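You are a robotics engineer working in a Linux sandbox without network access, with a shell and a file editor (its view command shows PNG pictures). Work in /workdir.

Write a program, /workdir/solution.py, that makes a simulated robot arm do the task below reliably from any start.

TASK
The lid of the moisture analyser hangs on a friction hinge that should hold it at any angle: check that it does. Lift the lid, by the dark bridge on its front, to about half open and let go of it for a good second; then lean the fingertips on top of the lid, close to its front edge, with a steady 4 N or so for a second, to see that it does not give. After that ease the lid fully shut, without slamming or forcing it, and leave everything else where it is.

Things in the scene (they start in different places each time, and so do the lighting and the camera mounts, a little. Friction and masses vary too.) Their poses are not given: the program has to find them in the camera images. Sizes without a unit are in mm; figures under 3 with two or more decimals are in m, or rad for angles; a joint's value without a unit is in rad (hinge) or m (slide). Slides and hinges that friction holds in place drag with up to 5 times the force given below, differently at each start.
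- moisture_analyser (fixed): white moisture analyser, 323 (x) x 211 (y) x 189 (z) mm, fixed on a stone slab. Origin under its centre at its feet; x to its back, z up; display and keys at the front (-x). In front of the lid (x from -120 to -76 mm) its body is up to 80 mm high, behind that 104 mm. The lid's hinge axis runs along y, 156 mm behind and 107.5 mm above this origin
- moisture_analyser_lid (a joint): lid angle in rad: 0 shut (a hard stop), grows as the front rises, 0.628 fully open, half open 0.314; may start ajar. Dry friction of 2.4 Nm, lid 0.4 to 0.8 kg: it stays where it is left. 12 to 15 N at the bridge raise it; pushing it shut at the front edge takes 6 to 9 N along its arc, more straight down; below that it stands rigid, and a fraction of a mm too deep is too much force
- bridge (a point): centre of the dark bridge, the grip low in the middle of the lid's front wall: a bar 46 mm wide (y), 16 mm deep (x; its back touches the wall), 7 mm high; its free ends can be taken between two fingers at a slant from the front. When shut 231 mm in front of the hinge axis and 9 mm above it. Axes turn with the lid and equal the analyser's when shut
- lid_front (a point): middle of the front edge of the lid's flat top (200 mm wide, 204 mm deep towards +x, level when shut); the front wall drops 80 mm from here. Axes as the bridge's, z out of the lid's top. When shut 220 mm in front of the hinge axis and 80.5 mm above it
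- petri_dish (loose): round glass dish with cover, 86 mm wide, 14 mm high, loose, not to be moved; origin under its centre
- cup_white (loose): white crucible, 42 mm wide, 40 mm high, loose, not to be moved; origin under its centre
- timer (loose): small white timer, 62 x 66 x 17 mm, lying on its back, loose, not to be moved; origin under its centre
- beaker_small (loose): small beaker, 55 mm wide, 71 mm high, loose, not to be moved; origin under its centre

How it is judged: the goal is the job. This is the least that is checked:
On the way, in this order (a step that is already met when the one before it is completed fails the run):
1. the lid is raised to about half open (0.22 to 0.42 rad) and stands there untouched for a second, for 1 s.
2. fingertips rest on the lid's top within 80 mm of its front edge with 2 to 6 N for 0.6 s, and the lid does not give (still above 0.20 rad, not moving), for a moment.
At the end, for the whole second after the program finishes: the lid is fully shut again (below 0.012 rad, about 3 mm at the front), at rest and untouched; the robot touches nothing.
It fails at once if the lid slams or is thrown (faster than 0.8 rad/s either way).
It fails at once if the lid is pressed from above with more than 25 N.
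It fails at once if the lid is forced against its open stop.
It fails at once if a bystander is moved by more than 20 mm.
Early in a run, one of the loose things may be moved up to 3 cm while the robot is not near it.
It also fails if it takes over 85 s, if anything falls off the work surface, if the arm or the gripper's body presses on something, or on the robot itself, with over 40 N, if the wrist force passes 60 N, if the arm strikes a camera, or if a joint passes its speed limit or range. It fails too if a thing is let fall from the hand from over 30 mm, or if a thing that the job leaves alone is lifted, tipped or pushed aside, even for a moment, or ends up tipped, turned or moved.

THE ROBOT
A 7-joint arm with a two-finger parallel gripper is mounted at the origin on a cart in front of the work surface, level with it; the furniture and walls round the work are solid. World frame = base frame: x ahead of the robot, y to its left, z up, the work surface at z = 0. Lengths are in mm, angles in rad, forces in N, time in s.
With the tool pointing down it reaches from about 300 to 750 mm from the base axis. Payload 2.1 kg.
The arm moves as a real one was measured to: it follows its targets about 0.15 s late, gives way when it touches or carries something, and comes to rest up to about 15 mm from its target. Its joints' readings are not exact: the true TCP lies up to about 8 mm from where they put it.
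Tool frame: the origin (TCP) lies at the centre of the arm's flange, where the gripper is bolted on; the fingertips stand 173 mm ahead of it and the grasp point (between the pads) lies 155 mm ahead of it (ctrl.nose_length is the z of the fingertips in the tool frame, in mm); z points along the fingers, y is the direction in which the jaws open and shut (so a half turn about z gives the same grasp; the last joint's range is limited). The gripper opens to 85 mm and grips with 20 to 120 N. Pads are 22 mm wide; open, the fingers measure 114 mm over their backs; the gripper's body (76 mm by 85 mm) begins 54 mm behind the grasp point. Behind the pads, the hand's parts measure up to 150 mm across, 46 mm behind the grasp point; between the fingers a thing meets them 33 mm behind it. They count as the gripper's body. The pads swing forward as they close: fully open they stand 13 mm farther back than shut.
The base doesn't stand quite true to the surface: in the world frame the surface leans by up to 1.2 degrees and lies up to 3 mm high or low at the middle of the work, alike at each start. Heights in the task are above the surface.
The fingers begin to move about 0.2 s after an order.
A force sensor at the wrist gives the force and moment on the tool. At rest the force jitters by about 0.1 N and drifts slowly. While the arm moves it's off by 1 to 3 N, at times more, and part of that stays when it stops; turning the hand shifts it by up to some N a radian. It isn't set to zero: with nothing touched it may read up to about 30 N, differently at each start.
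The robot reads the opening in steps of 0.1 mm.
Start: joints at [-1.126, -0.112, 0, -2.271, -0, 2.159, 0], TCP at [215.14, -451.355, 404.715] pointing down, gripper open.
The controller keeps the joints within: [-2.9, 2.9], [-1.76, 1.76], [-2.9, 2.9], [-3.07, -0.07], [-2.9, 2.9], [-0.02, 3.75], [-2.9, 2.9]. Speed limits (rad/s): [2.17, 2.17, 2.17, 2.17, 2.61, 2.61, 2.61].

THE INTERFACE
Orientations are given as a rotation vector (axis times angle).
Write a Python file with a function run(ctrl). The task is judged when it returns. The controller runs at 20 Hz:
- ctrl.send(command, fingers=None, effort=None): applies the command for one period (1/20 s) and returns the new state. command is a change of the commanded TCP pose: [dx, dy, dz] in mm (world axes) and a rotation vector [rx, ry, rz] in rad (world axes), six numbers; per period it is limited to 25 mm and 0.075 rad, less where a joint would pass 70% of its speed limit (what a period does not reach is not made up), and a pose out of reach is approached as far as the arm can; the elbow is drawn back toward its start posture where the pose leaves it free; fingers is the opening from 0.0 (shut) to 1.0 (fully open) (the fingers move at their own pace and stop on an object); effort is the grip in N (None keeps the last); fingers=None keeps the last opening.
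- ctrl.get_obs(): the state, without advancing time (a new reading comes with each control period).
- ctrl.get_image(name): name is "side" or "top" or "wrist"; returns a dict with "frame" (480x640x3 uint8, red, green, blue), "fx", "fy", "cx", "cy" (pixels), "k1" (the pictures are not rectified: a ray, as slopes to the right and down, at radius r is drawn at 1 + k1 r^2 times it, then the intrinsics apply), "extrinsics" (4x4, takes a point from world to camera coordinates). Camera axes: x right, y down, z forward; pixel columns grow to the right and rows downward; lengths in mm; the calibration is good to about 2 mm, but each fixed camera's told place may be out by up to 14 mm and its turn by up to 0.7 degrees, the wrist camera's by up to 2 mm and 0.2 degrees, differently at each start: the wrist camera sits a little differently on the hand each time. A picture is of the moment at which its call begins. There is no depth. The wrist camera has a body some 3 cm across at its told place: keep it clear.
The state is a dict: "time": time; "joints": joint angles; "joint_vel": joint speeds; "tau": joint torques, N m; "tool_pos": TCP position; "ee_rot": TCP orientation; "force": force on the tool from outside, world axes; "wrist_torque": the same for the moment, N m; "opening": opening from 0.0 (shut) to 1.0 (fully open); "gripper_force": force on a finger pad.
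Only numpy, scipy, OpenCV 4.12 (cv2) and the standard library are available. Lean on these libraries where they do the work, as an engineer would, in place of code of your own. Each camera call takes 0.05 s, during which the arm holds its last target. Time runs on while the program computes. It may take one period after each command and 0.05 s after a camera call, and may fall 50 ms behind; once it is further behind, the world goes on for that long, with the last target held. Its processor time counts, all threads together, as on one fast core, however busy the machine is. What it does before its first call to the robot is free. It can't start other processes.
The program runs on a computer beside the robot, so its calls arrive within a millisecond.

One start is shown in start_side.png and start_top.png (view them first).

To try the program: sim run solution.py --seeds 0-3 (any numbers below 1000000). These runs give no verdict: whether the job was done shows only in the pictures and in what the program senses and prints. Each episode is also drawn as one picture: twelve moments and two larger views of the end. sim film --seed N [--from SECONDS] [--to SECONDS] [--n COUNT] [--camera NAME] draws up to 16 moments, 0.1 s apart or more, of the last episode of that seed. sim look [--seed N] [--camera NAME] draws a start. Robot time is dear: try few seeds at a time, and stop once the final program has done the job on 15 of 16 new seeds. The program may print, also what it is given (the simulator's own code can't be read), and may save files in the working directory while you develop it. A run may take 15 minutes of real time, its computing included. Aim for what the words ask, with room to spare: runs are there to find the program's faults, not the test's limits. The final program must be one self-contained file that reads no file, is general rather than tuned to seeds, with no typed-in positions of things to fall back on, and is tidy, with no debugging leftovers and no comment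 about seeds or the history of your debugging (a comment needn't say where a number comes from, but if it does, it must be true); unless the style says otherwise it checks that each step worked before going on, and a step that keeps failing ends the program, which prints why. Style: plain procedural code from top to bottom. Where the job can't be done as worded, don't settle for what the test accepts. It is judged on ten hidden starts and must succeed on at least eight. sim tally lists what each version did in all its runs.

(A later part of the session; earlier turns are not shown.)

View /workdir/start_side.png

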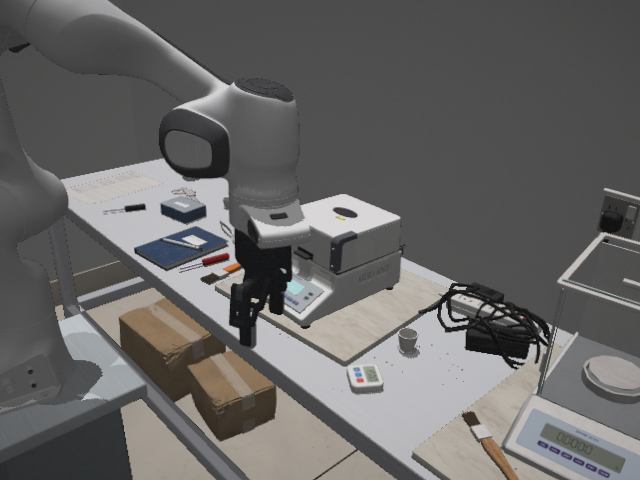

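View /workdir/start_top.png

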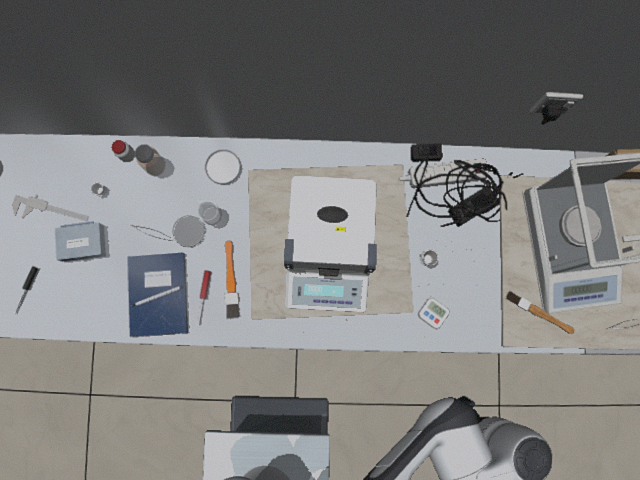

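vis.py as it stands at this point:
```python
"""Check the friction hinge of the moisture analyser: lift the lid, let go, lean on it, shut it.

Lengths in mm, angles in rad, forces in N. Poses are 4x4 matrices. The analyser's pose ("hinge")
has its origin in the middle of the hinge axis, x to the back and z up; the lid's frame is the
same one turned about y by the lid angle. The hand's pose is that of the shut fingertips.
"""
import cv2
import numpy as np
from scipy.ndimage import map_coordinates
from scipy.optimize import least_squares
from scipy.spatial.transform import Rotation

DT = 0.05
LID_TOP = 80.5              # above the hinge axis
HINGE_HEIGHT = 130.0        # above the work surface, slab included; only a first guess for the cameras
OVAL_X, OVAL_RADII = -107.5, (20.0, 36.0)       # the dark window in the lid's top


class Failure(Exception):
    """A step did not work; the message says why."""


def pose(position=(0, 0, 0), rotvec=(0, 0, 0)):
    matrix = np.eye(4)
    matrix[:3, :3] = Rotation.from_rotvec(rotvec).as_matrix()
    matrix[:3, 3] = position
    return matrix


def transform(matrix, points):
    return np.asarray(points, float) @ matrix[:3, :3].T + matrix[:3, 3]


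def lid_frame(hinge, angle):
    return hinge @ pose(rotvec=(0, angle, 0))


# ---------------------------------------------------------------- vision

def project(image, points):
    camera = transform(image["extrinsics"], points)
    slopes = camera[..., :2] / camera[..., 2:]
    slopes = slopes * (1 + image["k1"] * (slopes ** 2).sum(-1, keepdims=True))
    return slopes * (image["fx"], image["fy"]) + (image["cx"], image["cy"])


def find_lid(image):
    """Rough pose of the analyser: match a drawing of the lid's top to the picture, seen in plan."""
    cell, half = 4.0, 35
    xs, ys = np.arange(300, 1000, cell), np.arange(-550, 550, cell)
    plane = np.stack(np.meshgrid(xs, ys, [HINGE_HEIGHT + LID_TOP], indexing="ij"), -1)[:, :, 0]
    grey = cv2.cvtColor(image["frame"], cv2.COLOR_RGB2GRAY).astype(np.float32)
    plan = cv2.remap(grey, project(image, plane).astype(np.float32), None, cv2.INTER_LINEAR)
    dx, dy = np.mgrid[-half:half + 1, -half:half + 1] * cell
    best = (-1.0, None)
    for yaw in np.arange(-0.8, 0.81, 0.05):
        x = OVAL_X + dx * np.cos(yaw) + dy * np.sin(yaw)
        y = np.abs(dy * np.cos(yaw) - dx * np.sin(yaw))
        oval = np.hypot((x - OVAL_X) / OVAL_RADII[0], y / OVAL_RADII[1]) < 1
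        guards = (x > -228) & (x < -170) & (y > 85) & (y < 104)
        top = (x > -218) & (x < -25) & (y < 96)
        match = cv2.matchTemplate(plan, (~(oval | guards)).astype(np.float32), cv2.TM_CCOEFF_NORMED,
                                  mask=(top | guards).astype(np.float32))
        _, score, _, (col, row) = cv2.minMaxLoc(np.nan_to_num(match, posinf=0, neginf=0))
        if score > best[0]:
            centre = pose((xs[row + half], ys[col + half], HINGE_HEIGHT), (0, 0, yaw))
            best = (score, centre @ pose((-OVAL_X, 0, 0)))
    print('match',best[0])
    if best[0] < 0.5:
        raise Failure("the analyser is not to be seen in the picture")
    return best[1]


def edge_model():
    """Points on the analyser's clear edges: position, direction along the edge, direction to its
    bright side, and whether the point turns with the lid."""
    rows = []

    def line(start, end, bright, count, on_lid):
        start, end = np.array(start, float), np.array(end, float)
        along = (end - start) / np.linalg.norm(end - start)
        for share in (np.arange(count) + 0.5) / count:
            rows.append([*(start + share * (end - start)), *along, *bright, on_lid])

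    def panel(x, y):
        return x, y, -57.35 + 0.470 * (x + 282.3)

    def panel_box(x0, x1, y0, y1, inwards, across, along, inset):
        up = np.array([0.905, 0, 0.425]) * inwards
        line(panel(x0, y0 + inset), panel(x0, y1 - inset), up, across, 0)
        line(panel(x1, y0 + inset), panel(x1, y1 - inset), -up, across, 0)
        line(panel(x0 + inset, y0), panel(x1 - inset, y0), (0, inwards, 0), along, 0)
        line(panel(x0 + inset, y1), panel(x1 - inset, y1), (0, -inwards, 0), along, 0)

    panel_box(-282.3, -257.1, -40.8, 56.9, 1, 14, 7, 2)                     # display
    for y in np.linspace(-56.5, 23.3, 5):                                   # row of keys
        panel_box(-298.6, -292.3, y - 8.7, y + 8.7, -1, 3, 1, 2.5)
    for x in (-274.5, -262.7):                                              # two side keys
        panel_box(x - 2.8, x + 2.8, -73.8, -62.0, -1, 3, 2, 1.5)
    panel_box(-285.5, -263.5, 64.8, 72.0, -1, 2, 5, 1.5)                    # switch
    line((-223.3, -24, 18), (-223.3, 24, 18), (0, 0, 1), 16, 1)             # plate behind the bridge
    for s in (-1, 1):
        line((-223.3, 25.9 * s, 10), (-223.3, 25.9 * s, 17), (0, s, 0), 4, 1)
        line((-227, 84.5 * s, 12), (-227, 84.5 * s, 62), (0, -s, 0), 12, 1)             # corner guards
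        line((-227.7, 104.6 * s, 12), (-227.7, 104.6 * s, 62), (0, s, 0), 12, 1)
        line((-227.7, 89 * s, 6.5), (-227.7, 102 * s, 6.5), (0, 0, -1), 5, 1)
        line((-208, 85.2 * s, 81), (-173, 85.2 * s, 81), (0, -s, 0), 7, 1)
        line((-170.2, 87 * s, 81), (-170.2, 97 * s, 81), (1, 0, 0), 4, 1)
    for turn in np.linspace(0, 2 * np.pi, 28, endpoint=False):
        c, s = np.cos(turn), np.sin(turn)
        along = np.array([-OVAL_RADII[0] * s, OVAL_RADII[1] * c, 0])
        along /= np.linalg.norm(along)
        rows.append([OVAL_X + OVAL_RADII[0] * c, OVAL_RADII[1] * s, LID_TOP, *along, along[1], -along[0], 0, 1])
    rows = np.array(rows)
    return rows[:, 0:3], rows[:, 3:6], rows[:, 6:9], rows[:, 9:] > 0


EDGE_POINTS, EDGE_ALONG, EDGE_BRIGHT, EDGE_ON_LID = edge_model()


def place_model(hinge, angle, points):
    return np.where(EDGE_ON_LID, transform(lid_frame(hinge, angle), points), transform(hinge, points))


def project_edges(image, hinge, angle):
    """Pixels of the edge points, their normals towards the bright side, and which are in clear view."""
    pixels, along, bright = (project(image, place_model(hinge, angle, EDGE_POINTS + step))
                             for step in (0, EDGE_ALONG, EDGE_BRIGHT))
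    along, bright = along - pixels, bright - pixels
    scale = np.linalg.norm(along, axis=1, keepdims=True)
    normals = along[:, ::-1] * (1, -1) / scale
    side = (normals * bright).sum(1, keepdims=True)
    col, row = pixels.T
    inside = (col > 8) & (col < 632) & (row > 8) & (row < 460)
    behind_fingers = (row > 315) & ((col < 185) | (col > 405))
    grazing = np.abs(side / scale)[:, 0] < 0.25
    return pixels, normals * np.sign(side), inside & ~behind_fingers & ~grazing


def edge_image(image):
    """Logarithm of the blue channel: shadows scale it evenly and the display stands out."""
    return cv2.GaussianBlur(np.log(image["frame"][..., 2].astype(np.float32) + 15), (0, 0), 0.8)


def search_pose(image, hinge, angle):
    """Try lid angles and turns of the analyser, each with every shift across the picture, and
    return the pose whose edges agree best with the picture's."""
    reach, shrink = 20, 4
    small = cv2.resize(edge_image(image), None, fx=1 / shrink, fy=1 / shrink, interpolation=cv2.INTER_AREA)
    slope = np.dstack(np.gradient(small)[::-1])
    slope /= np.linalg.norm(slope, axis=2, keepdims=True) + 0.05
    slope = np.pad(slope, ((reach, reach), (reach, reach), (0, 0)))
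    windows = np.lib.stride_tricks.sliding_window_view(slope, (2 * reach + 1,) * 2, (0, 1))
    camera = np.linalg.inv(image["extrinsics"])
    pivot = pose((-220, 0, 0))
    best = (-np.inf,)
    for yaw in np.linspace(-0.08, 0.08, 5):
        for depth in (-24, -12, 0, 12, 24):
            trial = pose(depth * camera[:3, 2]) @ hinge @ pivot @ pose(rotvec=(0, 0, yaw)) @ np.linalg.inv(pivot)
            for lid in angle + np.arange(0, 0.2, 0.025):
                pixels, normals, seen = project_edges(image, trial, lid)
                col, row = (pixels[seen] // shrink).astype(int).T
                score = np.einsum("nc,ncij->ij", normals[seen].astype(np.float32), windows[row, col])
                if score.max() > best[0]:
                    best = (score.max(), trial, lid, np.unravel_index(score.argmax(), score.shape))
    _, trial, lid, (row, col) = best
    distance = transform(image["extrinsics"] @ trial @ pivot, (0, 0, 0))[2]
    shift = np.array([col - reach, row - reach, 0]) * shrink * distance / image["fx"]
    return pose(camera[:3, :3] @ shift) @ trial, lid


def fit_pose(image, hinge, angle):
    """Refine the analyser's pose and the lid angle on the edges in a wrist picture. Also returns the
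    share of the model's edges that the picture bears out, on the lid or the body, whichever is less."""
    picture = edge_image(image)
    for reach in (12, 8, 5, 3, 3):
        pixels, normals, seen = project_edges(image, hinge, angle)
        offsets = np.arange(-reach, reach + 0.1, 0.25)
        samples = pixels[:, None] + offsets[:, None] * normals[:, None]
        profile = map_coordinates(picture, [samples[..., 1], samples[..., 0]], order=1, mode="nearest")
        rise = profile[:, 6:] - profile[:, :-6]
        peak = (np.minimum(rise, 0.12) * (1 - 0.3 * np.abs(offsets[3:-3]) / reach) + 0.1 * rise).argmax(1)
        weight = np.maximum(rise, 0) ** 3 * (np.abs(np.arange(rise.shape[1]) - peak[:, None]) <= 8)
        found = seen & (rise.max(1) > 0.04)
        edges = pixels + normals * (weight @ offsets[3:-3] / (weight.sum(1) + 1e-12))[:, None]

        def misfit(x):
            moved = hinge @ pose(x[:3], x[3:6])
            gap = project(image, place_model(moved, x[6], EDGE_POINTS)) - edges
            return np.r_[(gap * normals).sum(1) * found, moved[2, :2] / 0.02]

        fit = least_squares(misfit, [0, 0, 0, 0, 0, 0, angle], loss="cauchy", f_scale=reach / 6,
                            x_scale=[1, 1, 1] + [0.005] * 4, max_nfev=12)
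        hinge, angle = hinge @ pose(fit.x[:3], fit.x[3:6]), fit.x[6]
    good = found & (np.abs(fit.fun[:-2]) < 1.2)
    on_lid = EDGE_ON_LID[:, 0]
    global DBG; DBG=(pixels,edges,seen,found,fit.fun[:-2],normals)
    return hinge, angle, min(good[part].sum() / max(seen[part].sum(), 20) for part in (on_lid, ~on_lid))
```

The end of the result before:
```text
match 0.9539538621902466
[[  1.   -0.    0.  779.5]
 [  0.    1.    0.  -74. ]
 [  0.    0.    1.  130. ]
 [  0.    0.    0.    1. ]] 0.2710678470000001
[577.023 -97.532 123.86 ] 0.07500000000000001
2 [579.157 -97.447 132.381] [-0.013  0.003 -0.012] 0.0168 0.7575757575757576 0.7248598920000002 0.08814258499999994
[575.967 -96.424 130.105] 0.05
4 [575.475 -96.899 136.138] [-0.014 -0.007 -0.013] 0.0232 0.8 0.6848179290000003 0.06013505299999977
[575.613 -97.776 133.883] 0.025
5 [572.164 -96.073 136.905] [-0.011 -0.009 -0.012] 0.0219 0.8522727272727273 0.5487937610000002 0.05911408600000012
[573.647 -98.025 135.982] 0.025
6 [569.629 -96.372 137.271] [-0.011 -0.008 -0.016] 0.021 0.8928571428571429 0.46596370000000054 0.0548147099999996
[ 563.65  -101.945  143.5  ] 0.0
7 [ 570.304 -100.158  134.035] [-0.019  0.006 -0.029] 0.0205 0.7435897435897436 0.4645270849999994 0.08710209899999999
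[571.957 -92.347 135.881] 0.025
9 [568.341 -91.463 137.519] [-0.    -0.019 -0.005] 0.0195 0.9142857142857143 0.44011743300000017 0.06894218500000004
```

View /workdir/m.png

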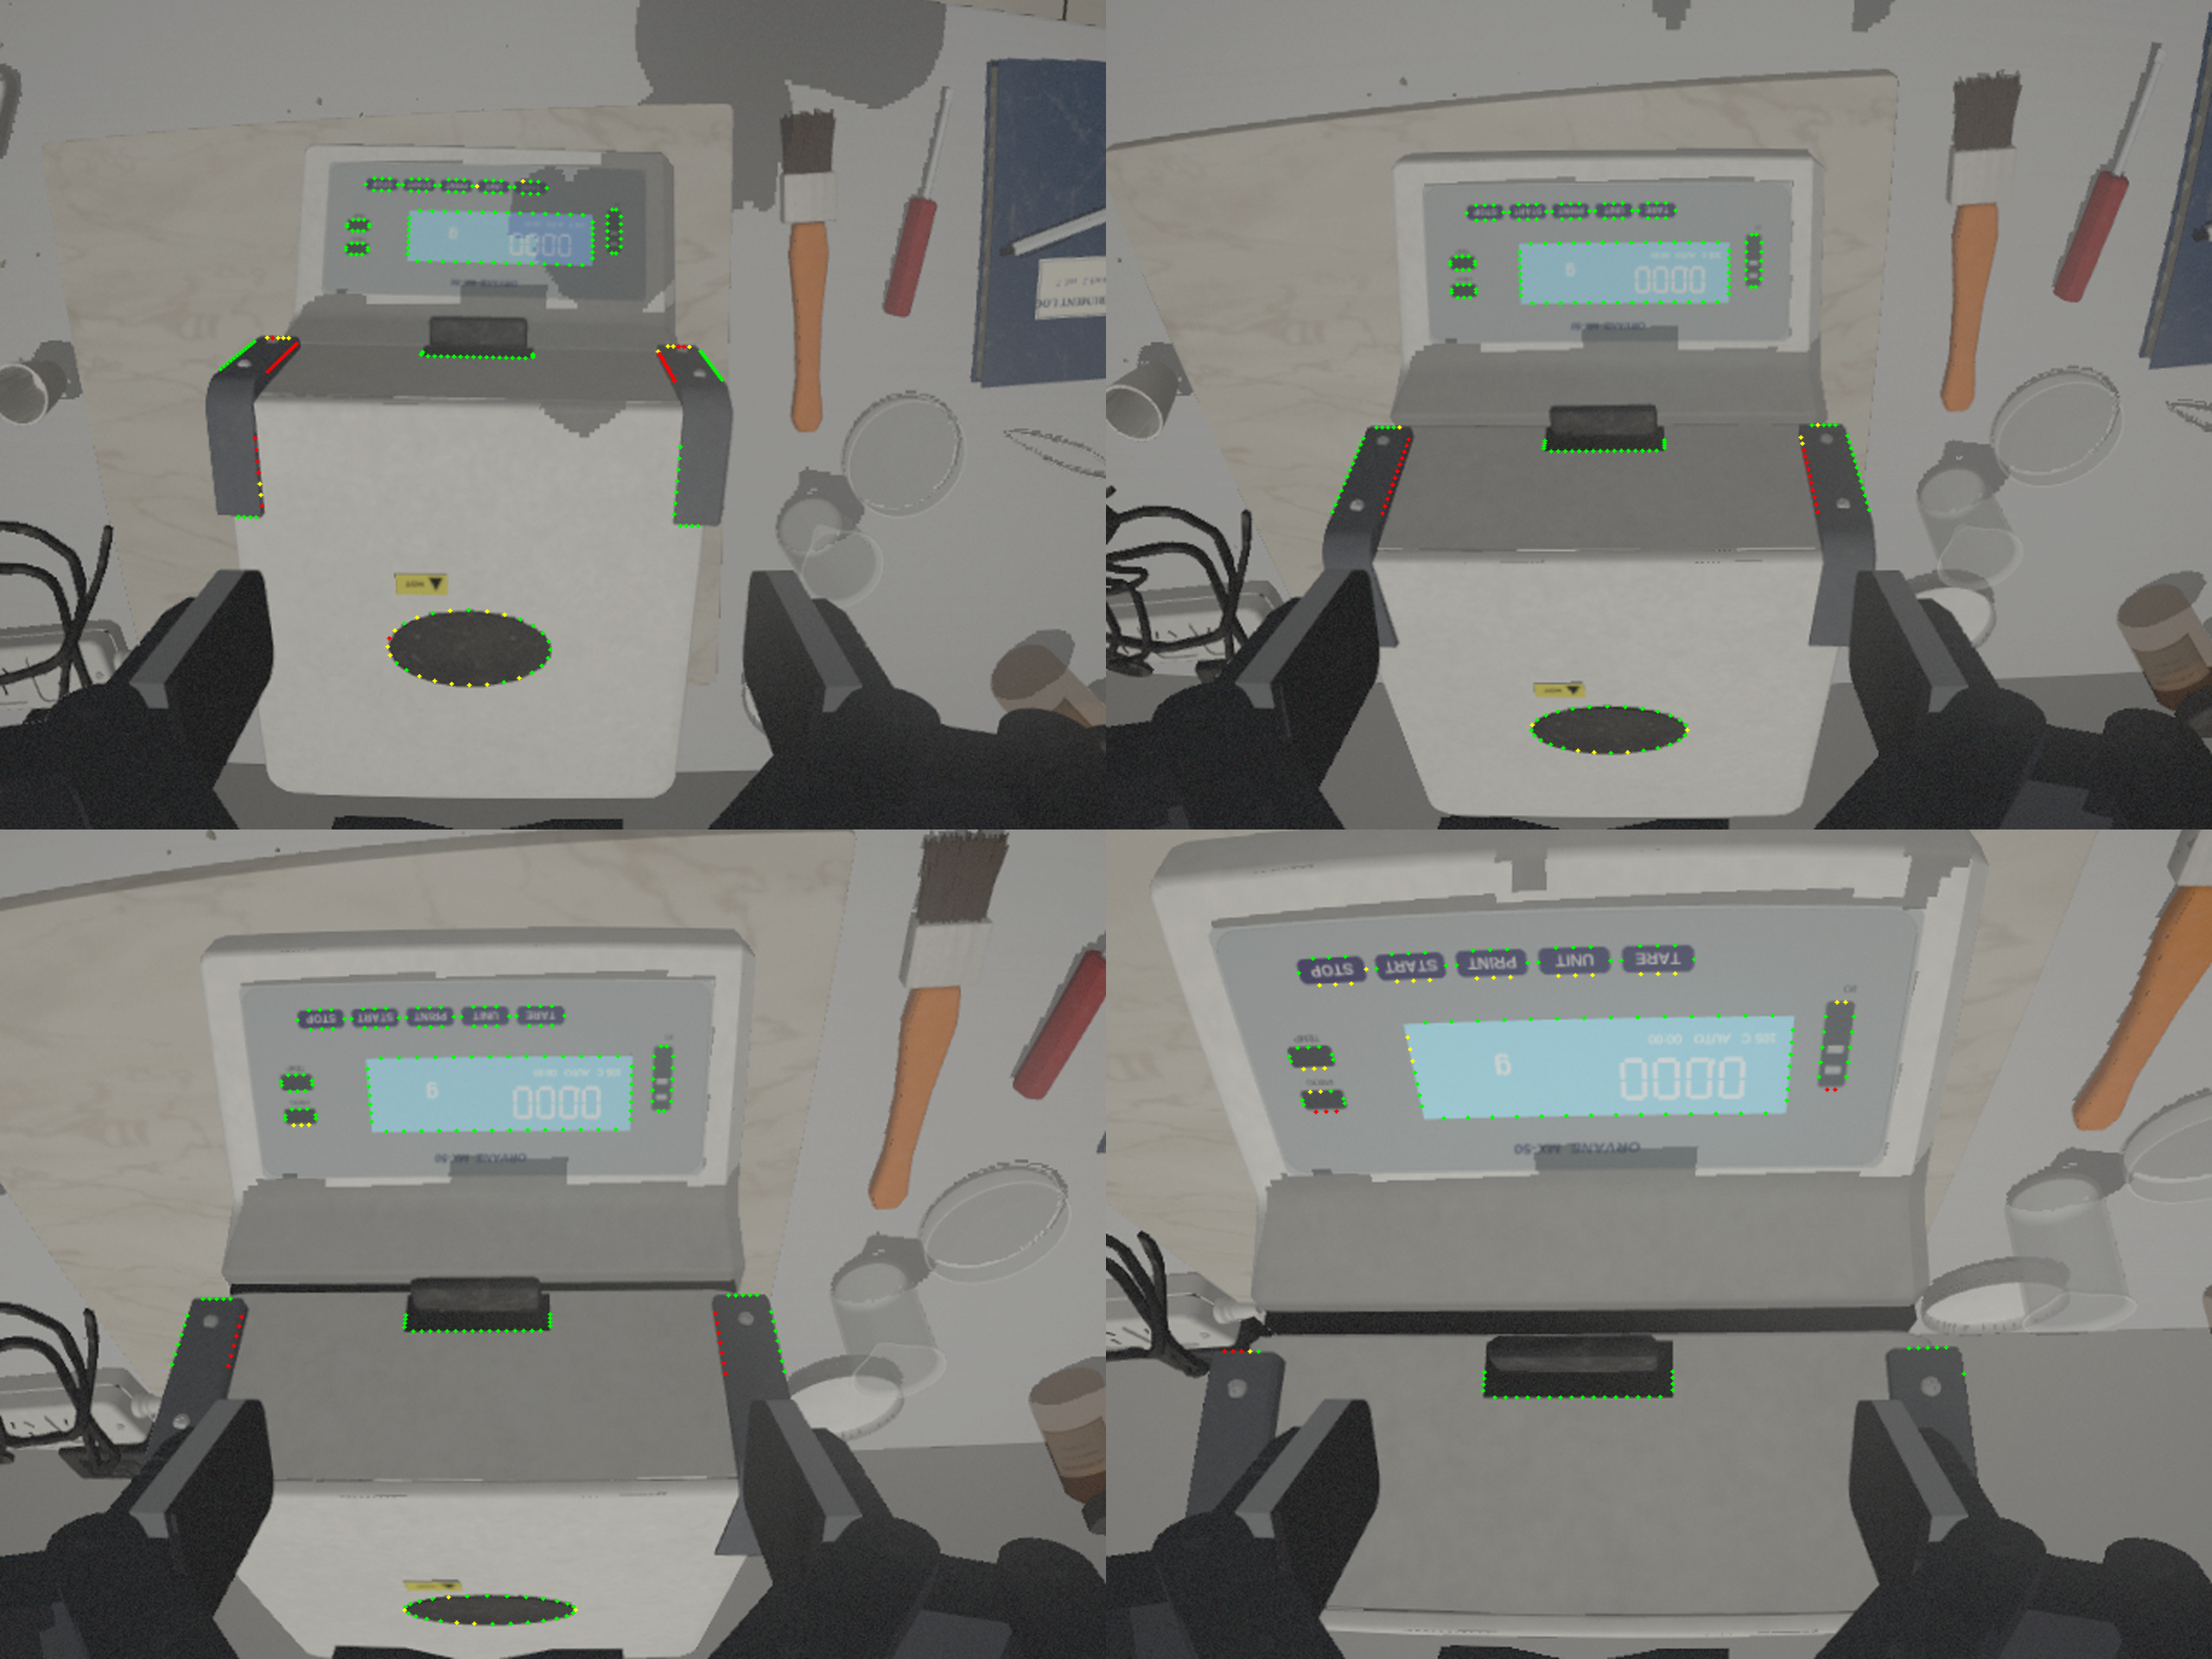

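```bash
cd /workdir; sed -i 's/line((-227, 84.5 \* s, 12), (-227, 84.5 \* s, 62)/line((-221, 84.8 * s, 12), (-221, 84.8 * s, 62)/' vis.py
cat > mot.py <<'E'


# ---------------------------------------------------------------- motion

def hand_pose(ctrl):
    obs = ctrl.get_obs()
    return pose(obs["tool_pos"], obs["ee_rot"]) @ pose((0, 0, ctrl.nose_length))


def hand_at(frame, point, slant, back=0.0):
    """Fingertips `back` short of a point in a frame, pointing along its x and `slant` downwards."""
    return (frame @ pose(point, (0, slant - np.pi / 2, 0)) @ pose((0, 0, back), (np.pi, 0, 0)))


def difference(start, end):
    return np.r_[end[:3, 3] - start[:3, 3], Rotation.from_matrix(end[:3, :3] @ start[:3, :3].T).as_rotvec()]


def step(ctrl, shift=(0, 0, 0), turn=(0, 0, 0)):
    """One control period: shift the fingertips' target and turn the hand about them."""
    nose = hand_pose(ctrl)[:3, 2] * ctrl.nose_length
    return ctrl.send(np.r_[shift + nose - Rotation.from_rotvec(turn).apply(nose), turn])


def wait(ctrl, seconds):
    """Stand still; returns the mean force over the second half of the time."""
    forces = [step(ctrl)["force"] for _ in range(round(seconds / DT))]
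    return np.mean(forces[len(forces) // 2:], axis=0)


def move(ctrl, goal, speed=200.0):
    way = difference(hand_pose(ctrl), goal)
    seconds = 0.4 + max(np.linalg.norm(way[:3]) / speed, np.linalg.norm(way[3:]) / 0.6)
    for share in np.diff(1 - np.cos(np.linspace(0, np.pi, round(seconds / DT) + 1))) / 2:
        step(ctrl, share * way[:3], share * way[3:])
    wait(ctrl, 0.3)


def settle(ctrl, goal, tolerance=0.7):
    for _ in range(50):
        error = difference(hand_pose(ctrl), goal)
        if np.linalg.norm(error[:3]) < tolerance and np.linalg.norm(error[3:]) < 0.02:
            break
        step(ctrl, 0.15 * error[:3], 0.1 * error[3:])
    wait(ctrl, 0.2)
    print('settle',_,difference(hand_pose(ctrl), goal))


def set_fingers(ctrl, width, effort=None, seconds=0.9):
    ctrl.send(np.zeros(6), fingers=width / 85, effort=effort)
    wait(ctrl, seconds)


def look(ctrl, hinge, angle, search=False):
    image = ctrl.get_image("wrist")
    if search:
        hinge, angle = search_pose(image, hinge, angle)
    hinge, angle, support = fit_pose(image, hinge, angle)
    print('look',ctrl.get_obs()['time'],transform(hinge,(-223,0,0)),Rotation.from_matrix(hinge[:3,:3]).as_rotvec(),angle,support)
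    if support < 0.4:
        raise Failure("the wrist picture does not match the analyser")
    return hinge, angle


def turn_of(hinge, hand):
    x, _, z = transform(np.linalg.inv(hinge), hand[:3, 3])
    return np.arctan2(z, -x)

SLANT = 0.95
GRIP_POINT = (-234.0, 0, 0.5)
LEAN_POINT = (-190.0, 0, LID_TOP)
def mark(ctrl,s): print('##',s,round(ctrl.get_obs()['time'],2))

def run(ctrl):
    np.set_printoptions(suppress=True,precision=3,linewidth=150)
    hinge = find_lid(ctrl.get_image("top"))
    move(ctrl, hand_at(hinge, (-231, 0, 9), 1.25, 200))
    hinge, angle = look(ctrl, hinge, 0.0, True)
    goal = hand_at(lid_frame(hinge, angle), GRIP_POINT, SLANT, 60)
    move(ctrl, goal); settle(ctrl, goal, 2)
    hinge, angle = look(ctrl, hinge, angle)
    set_fingers(ctrl, 66)
    goal = hand_at(lid_frame(hinge, angle), GRIP_POINT, SLANT, 10)
    move(ctrl, goal, 60); settle(ctrl, goal, 2)
    zero=wait(ctrl,.4)
    goal = hand_at(lid_frame(hinge, angle), GRIP_POINT, SLANT)
    move(ctrl, goal, 30); settle(ctrl, goal)
    print(wait(ctrl,.4)-zero)
    zero=wait(ctrl,.4)
    ctrl.get_image('wrist')
    mark(ctrl,'grip')
    set_fingers(ctrl, 0, 60, 1.2)
    print(ctrl.get_obs()['opening']*85,ctrl.get_obs()['gripper_force'],wait(ctrl,.2)-zero)
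    ctrl.get_image('wrist'); ctrl.get_image('side')
    mark(ctrl,'lift')
    offset = turn_of(hinge, hand_pose(ctrl)) - angle
    axis=hinge[:3,1]
    for k in range(200):
        hand=hand_pose(ctrl); now=turn_of(hinge,hand)-offset
        if now>0.305: break
        rate=min(0.1,0.01*(k+1),0.03+(0.305-now))*DT
        arm=hand[:3,3]-hinge[:3,3]; tangent=np.cross(axis,arm); unit=tangent/np.linalg.norm(tangent)
        f=ctrl.get_obs()['force']-zero
        if np.linalg.norm(f)>35: raise Failure('force')
        step(ctrl, tangent*rate+0.03*(f-unit*(f@unit)), axis*rate)
    mark(ctrl,'unload')
    for k in range(30):
        f=ctrl.get_obs()['force']-zero
        step(ctrl,0.05*f)
    angle=turn_of(hinge,hand_pose(ctrl))-offset; print(angle,f)
    mark(ctrl,'release')
    set_fingers(ctrl,85)
    move(ctrl, hand_pose(ctrl)@pose((0,0,-40)),80)
    move(ctrl, hand_at(lid_frame(hinge,angle),(-231,0,9),1.2-angle,120))
    hinge, angle = look(ctrl, hinge, angle)
    wait(ctrl,1)
    hinge, angle = look(ctrl, hinge, angle)
    set_fingers(ctrl,0,20,0.1)
    lid=lid_frame(hinge,angle)
    move(ctrl, hand_at(lid,LEAN_POINT,np.pi/2-angle,50))
    goal=hand_at(lid,LEAN_POINT,np.pi/2-angle,12)
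    move(ctrl,goal,60); settle(ctrl,goal,2)
    zero=wait(ctrl,.6)
    mark(ctrl,'touch')
    down=np.array([0,0,-1.])
    for k in range(200):
        f=step(ctrl,down*4*DT)['force']-zero
        if f[2]>2.5: break
    print(transform(np.linalg.inv(lid),hand_pose(ctrl)[:3,3]))
    mark(ctrl,'lean')
    for k in range(70):
        f=step(ctrl,down*0.03*(4-f[2]))['force']-zero
    ctrl.get_image('side')
    mark(ctrl,'shut')
    offset = turn_of(hinge, hand_pose(ctrl)) - angle
    for k in range(300):
        hand=hand_pose(ctrl); now=turn_of(hinge,hand)-offset
        rate=-min(0.08,0.01*(k+1),0.02+max(0,now-.03))*DT
        arm=hand[:3,3]-hinge[:3,3]; tangent=np.cross(axis,arm)
        f=step(ctrl,tangent*rate)['force']-zero
        if np.linalg.norm(f)>16: break
    print(now,f)
    mark(ctrl,'off')
    move(ctrl,pose((0,0,40))@hand_pose(ctrl),60)
    set_fingers(ctrl,85,None,.1)
    move(ctrl, hand_at(hinge, (-231, 0, 9), 1.2, 170))
    hinge, angle = look(ctrl, hinge, 0.0)
    move(ctrl, hand_at(hinge, (-231, 0, 9), 1.0, 110))
    hinge, angle = look(ctrl, hinge, 0.0)
E
cat > harness.py <<'E'

_run=run
class _Spy:
    def __init__(s,c): s.c=c; s.nose_length=c.nose_length; s.log=[]; s.ims=[]
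    def get_obs(s): return s.c.get_obs()
    def send(s,cmd,**k):
        o=s.c.send(cmd,**k); s.log.append((np.array(cmd),o)); return o
    def get_image(s,n):
        im=s.c.get_image(n); s.ims.append(dict(im,name=n,obs=s.c.get_obs())); return im
def run(ctrl):
    import pickle,os
    s=_Spy(ctrl)
    try: _run(s)
    finally:
        key='%.0f'%abs(s.ims[0]['fx']*1000)
        print('log',key)
        pickle.dump((s.log,s.ims,globals().get('FITS')),open(f'/workdir/d/log_{key}.pkl','wb'))
E
cat vis.py mot.py harness.py > dev.py; sim run dev.py --seeds 1
```

```text
seed 1: ran (48.68 s, 0.43 s of it while the program computed)
  peaks (forces smoothed over 0.04 s; joint_speed as a share of its limit): {'wrist_N': 16.0, 'joint_speed': 0.64}
  printed:
    match 0.9539538621902466
    look 3.525 [575.113 -97.84  135.898] [-0.014 -0.007 -0.013] 0.0225473003233292 0.9752066115702479
    settle 0 [-0.273  0.498 -1.598  0.004 -0.005 -0.007]
    look 5.225 [569.577 -98.015 134.713] [-0.02  -0.003 -0.019] 0.021564271672512052 0.9375
    settle 9 [ 0.396  0.384 -0.644  0.008  0.003  0.004]
    settle 0 [ 0.207  0.009 -0.208  0.001 -0.003 -0.003]
    [ 0.143 -0.127  0.043]
    ## grip 10.82
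    43.397775175644014 62.39994764328003 [-4.69   0.276  4.907]
    ## lift 12.38
    ## unload 16.48
    0.3075394623425406 [-2.115  0.464 -3.75 ]
    ## release 17.98
    look 21.325 [575.74  -96.195 135.264] [-0.015 -0.007 -0.013] 0.2924746642812973 0.9913793103448276
    look 22.375 [575.714 -96.191 135.233] [-0.015 -0.007 -0.013] 0.29247799265868885 0.9913793103448276
    settle 9 [-0.88  -0.418  1.044 -0.002 -0.012  0.   ]
    ## touch 26.43
    [-189.197    0.293   75.776]
    ## lean 31.38
    ## shut 34.92
    -0.02191498543352144 [-3.036  0.343 15.907]
    ## off 43.27
    look 46.175 [575.492 -96.307 135.764] [-0.015 -0.007 -0.012] -0.005137961299013462 0.9652173913043478
    look 47.325 [571.907 -96.161 136.036] [-0.015 -0.008 -0.015] -0.005748999342590571 1.0
    log 549094
seed 1 drawn, picture: /workdir/pics/film_3_1.png
1 run
```

```bash
cd /workdir; cat > plot.py <<'E'
import pickle,sys,cv2,numpy as np
from scipy.spatial.transform import Rotation as Ro
def load(k):
    log,ims,_=pickle.load(open(f'd/log_{k}.pkl','rb'))
    t=np.array([o['time'] for c,o in log]);F=np.array([o['force'] for c,o in log]);P=np.array([o['tool_pos'] for c,o in log]);R=Ro.from_rotvec([o['ee_rot'] for c,o in log])
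    tip=P+R.apply([0,0,173.4]);C=np.array([c for c,o in log])
    Pc=P[0]+np.cumsum(C[:,:3],0);r=R[0];Rc=[]
    for c in C: r=Ro.from_rotvec(c[3:])*r;Rc.append(r.as_quat())
    tc=Pc+Ro.from_quat(Rc).apply([0,0,173.4])
    return t,F,tip,tc,np.array([o['joints'] for c,o in log]),ims,log
def panel(t,Y,title,W=1600,H=300):
    a=np.full((H,W,3),255,np.uint8);lo,hi=Y.min(),Y.max()+1e-6
    X=lambda v:(50+(v-t[0])/(t[-1]-t[0])*(W-60));Yy=lambda v:H-15-(v-lo)/(hi-lo)*(H-30)
    st=min(s for s in [.1,.2,.5,1,2,5,10,20,50,100] if (hi-lo)/s<14)
    for v in np.arange(np.ceil(lo/st)*st,hi,st): cv2.line(a,(50,int(Yy(v))),(W,int(Yy(v))),(225,)*3);cv2.putText(a,'%g'%round(v,2),(2,int(Yy(v))+4),0,.4,(0,0,0))
    for v in np.arange(np.ceil(t[0]),t[-1]): cv2.line(a,(int(X(v)),0),(int(X(v)),H),(225,)*3);cv2.putText(a,'%d'%v,(int(X(v)),H-2),0,.4,(0,0,0))
    for y,c in zip(Y.T,[(0,0,255),(0,160,0),(255,0,0)]): cv2.polylines(a,[np.c_[X(t),Yy(y)].astype(np.int32)],False,c,1,cv2.LINE_AA)
    cv2.putText(a,title,(60,15),0,.5,(0,0,0));return a
if __name__=='__main__':
    t,F,tip,tc,q,ims,log=load(sys.argv[1]);A=[]
    print(q.min(0).round(2),q.max(0).round(2))
    for a,b in zip(sys.argv[2::2],sys.argv[3::2]):
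        m=(t>=float(a))&(t<=float(b))
        A+=[panel(t[m],F[m]-F[m][:4].mean(0),'F'),panel(t[m],(tc-tip)[m]-(tc-tip)[m][0],'cmd-tip',H=200),panel(t[m][1:],np.diff(tip[m],axis=0)*20,'v',H=200)]
    cv2.imwrite('m.png',np.vstack(A))
E
python3 plot.py 549094 10 19 26 45; python3 -c "
from plot import *
ims=load('549094')[5]
A=[cv2.resize((255*(i['frame'][...,::-1]/255.)**.7).astype(np.uint8),None,fx=1,fy=1) for i in ims]
print(len(A))
c=lambda a:cv2.resize(a[120:300,230:470],(640,480),interpolation=cv2.INTER_CUBIC)
cv2.imwrite('m2.png',np.vstack([np.hstack([A[2],A[3],A[4]]),np.hstack([c(A[5]),A[6],A[8]])]))"
```

View /workdir/m.png

View /workdir/m2.png

View /workdir/pics/film_3_1.png

```text
[-1.13 -0.51 -0.61 -2.75 -0.02  1.85 -1.54] [ 0.6   0.3   0.23 -1.58  1.54  3.16  0.  ]
11
```

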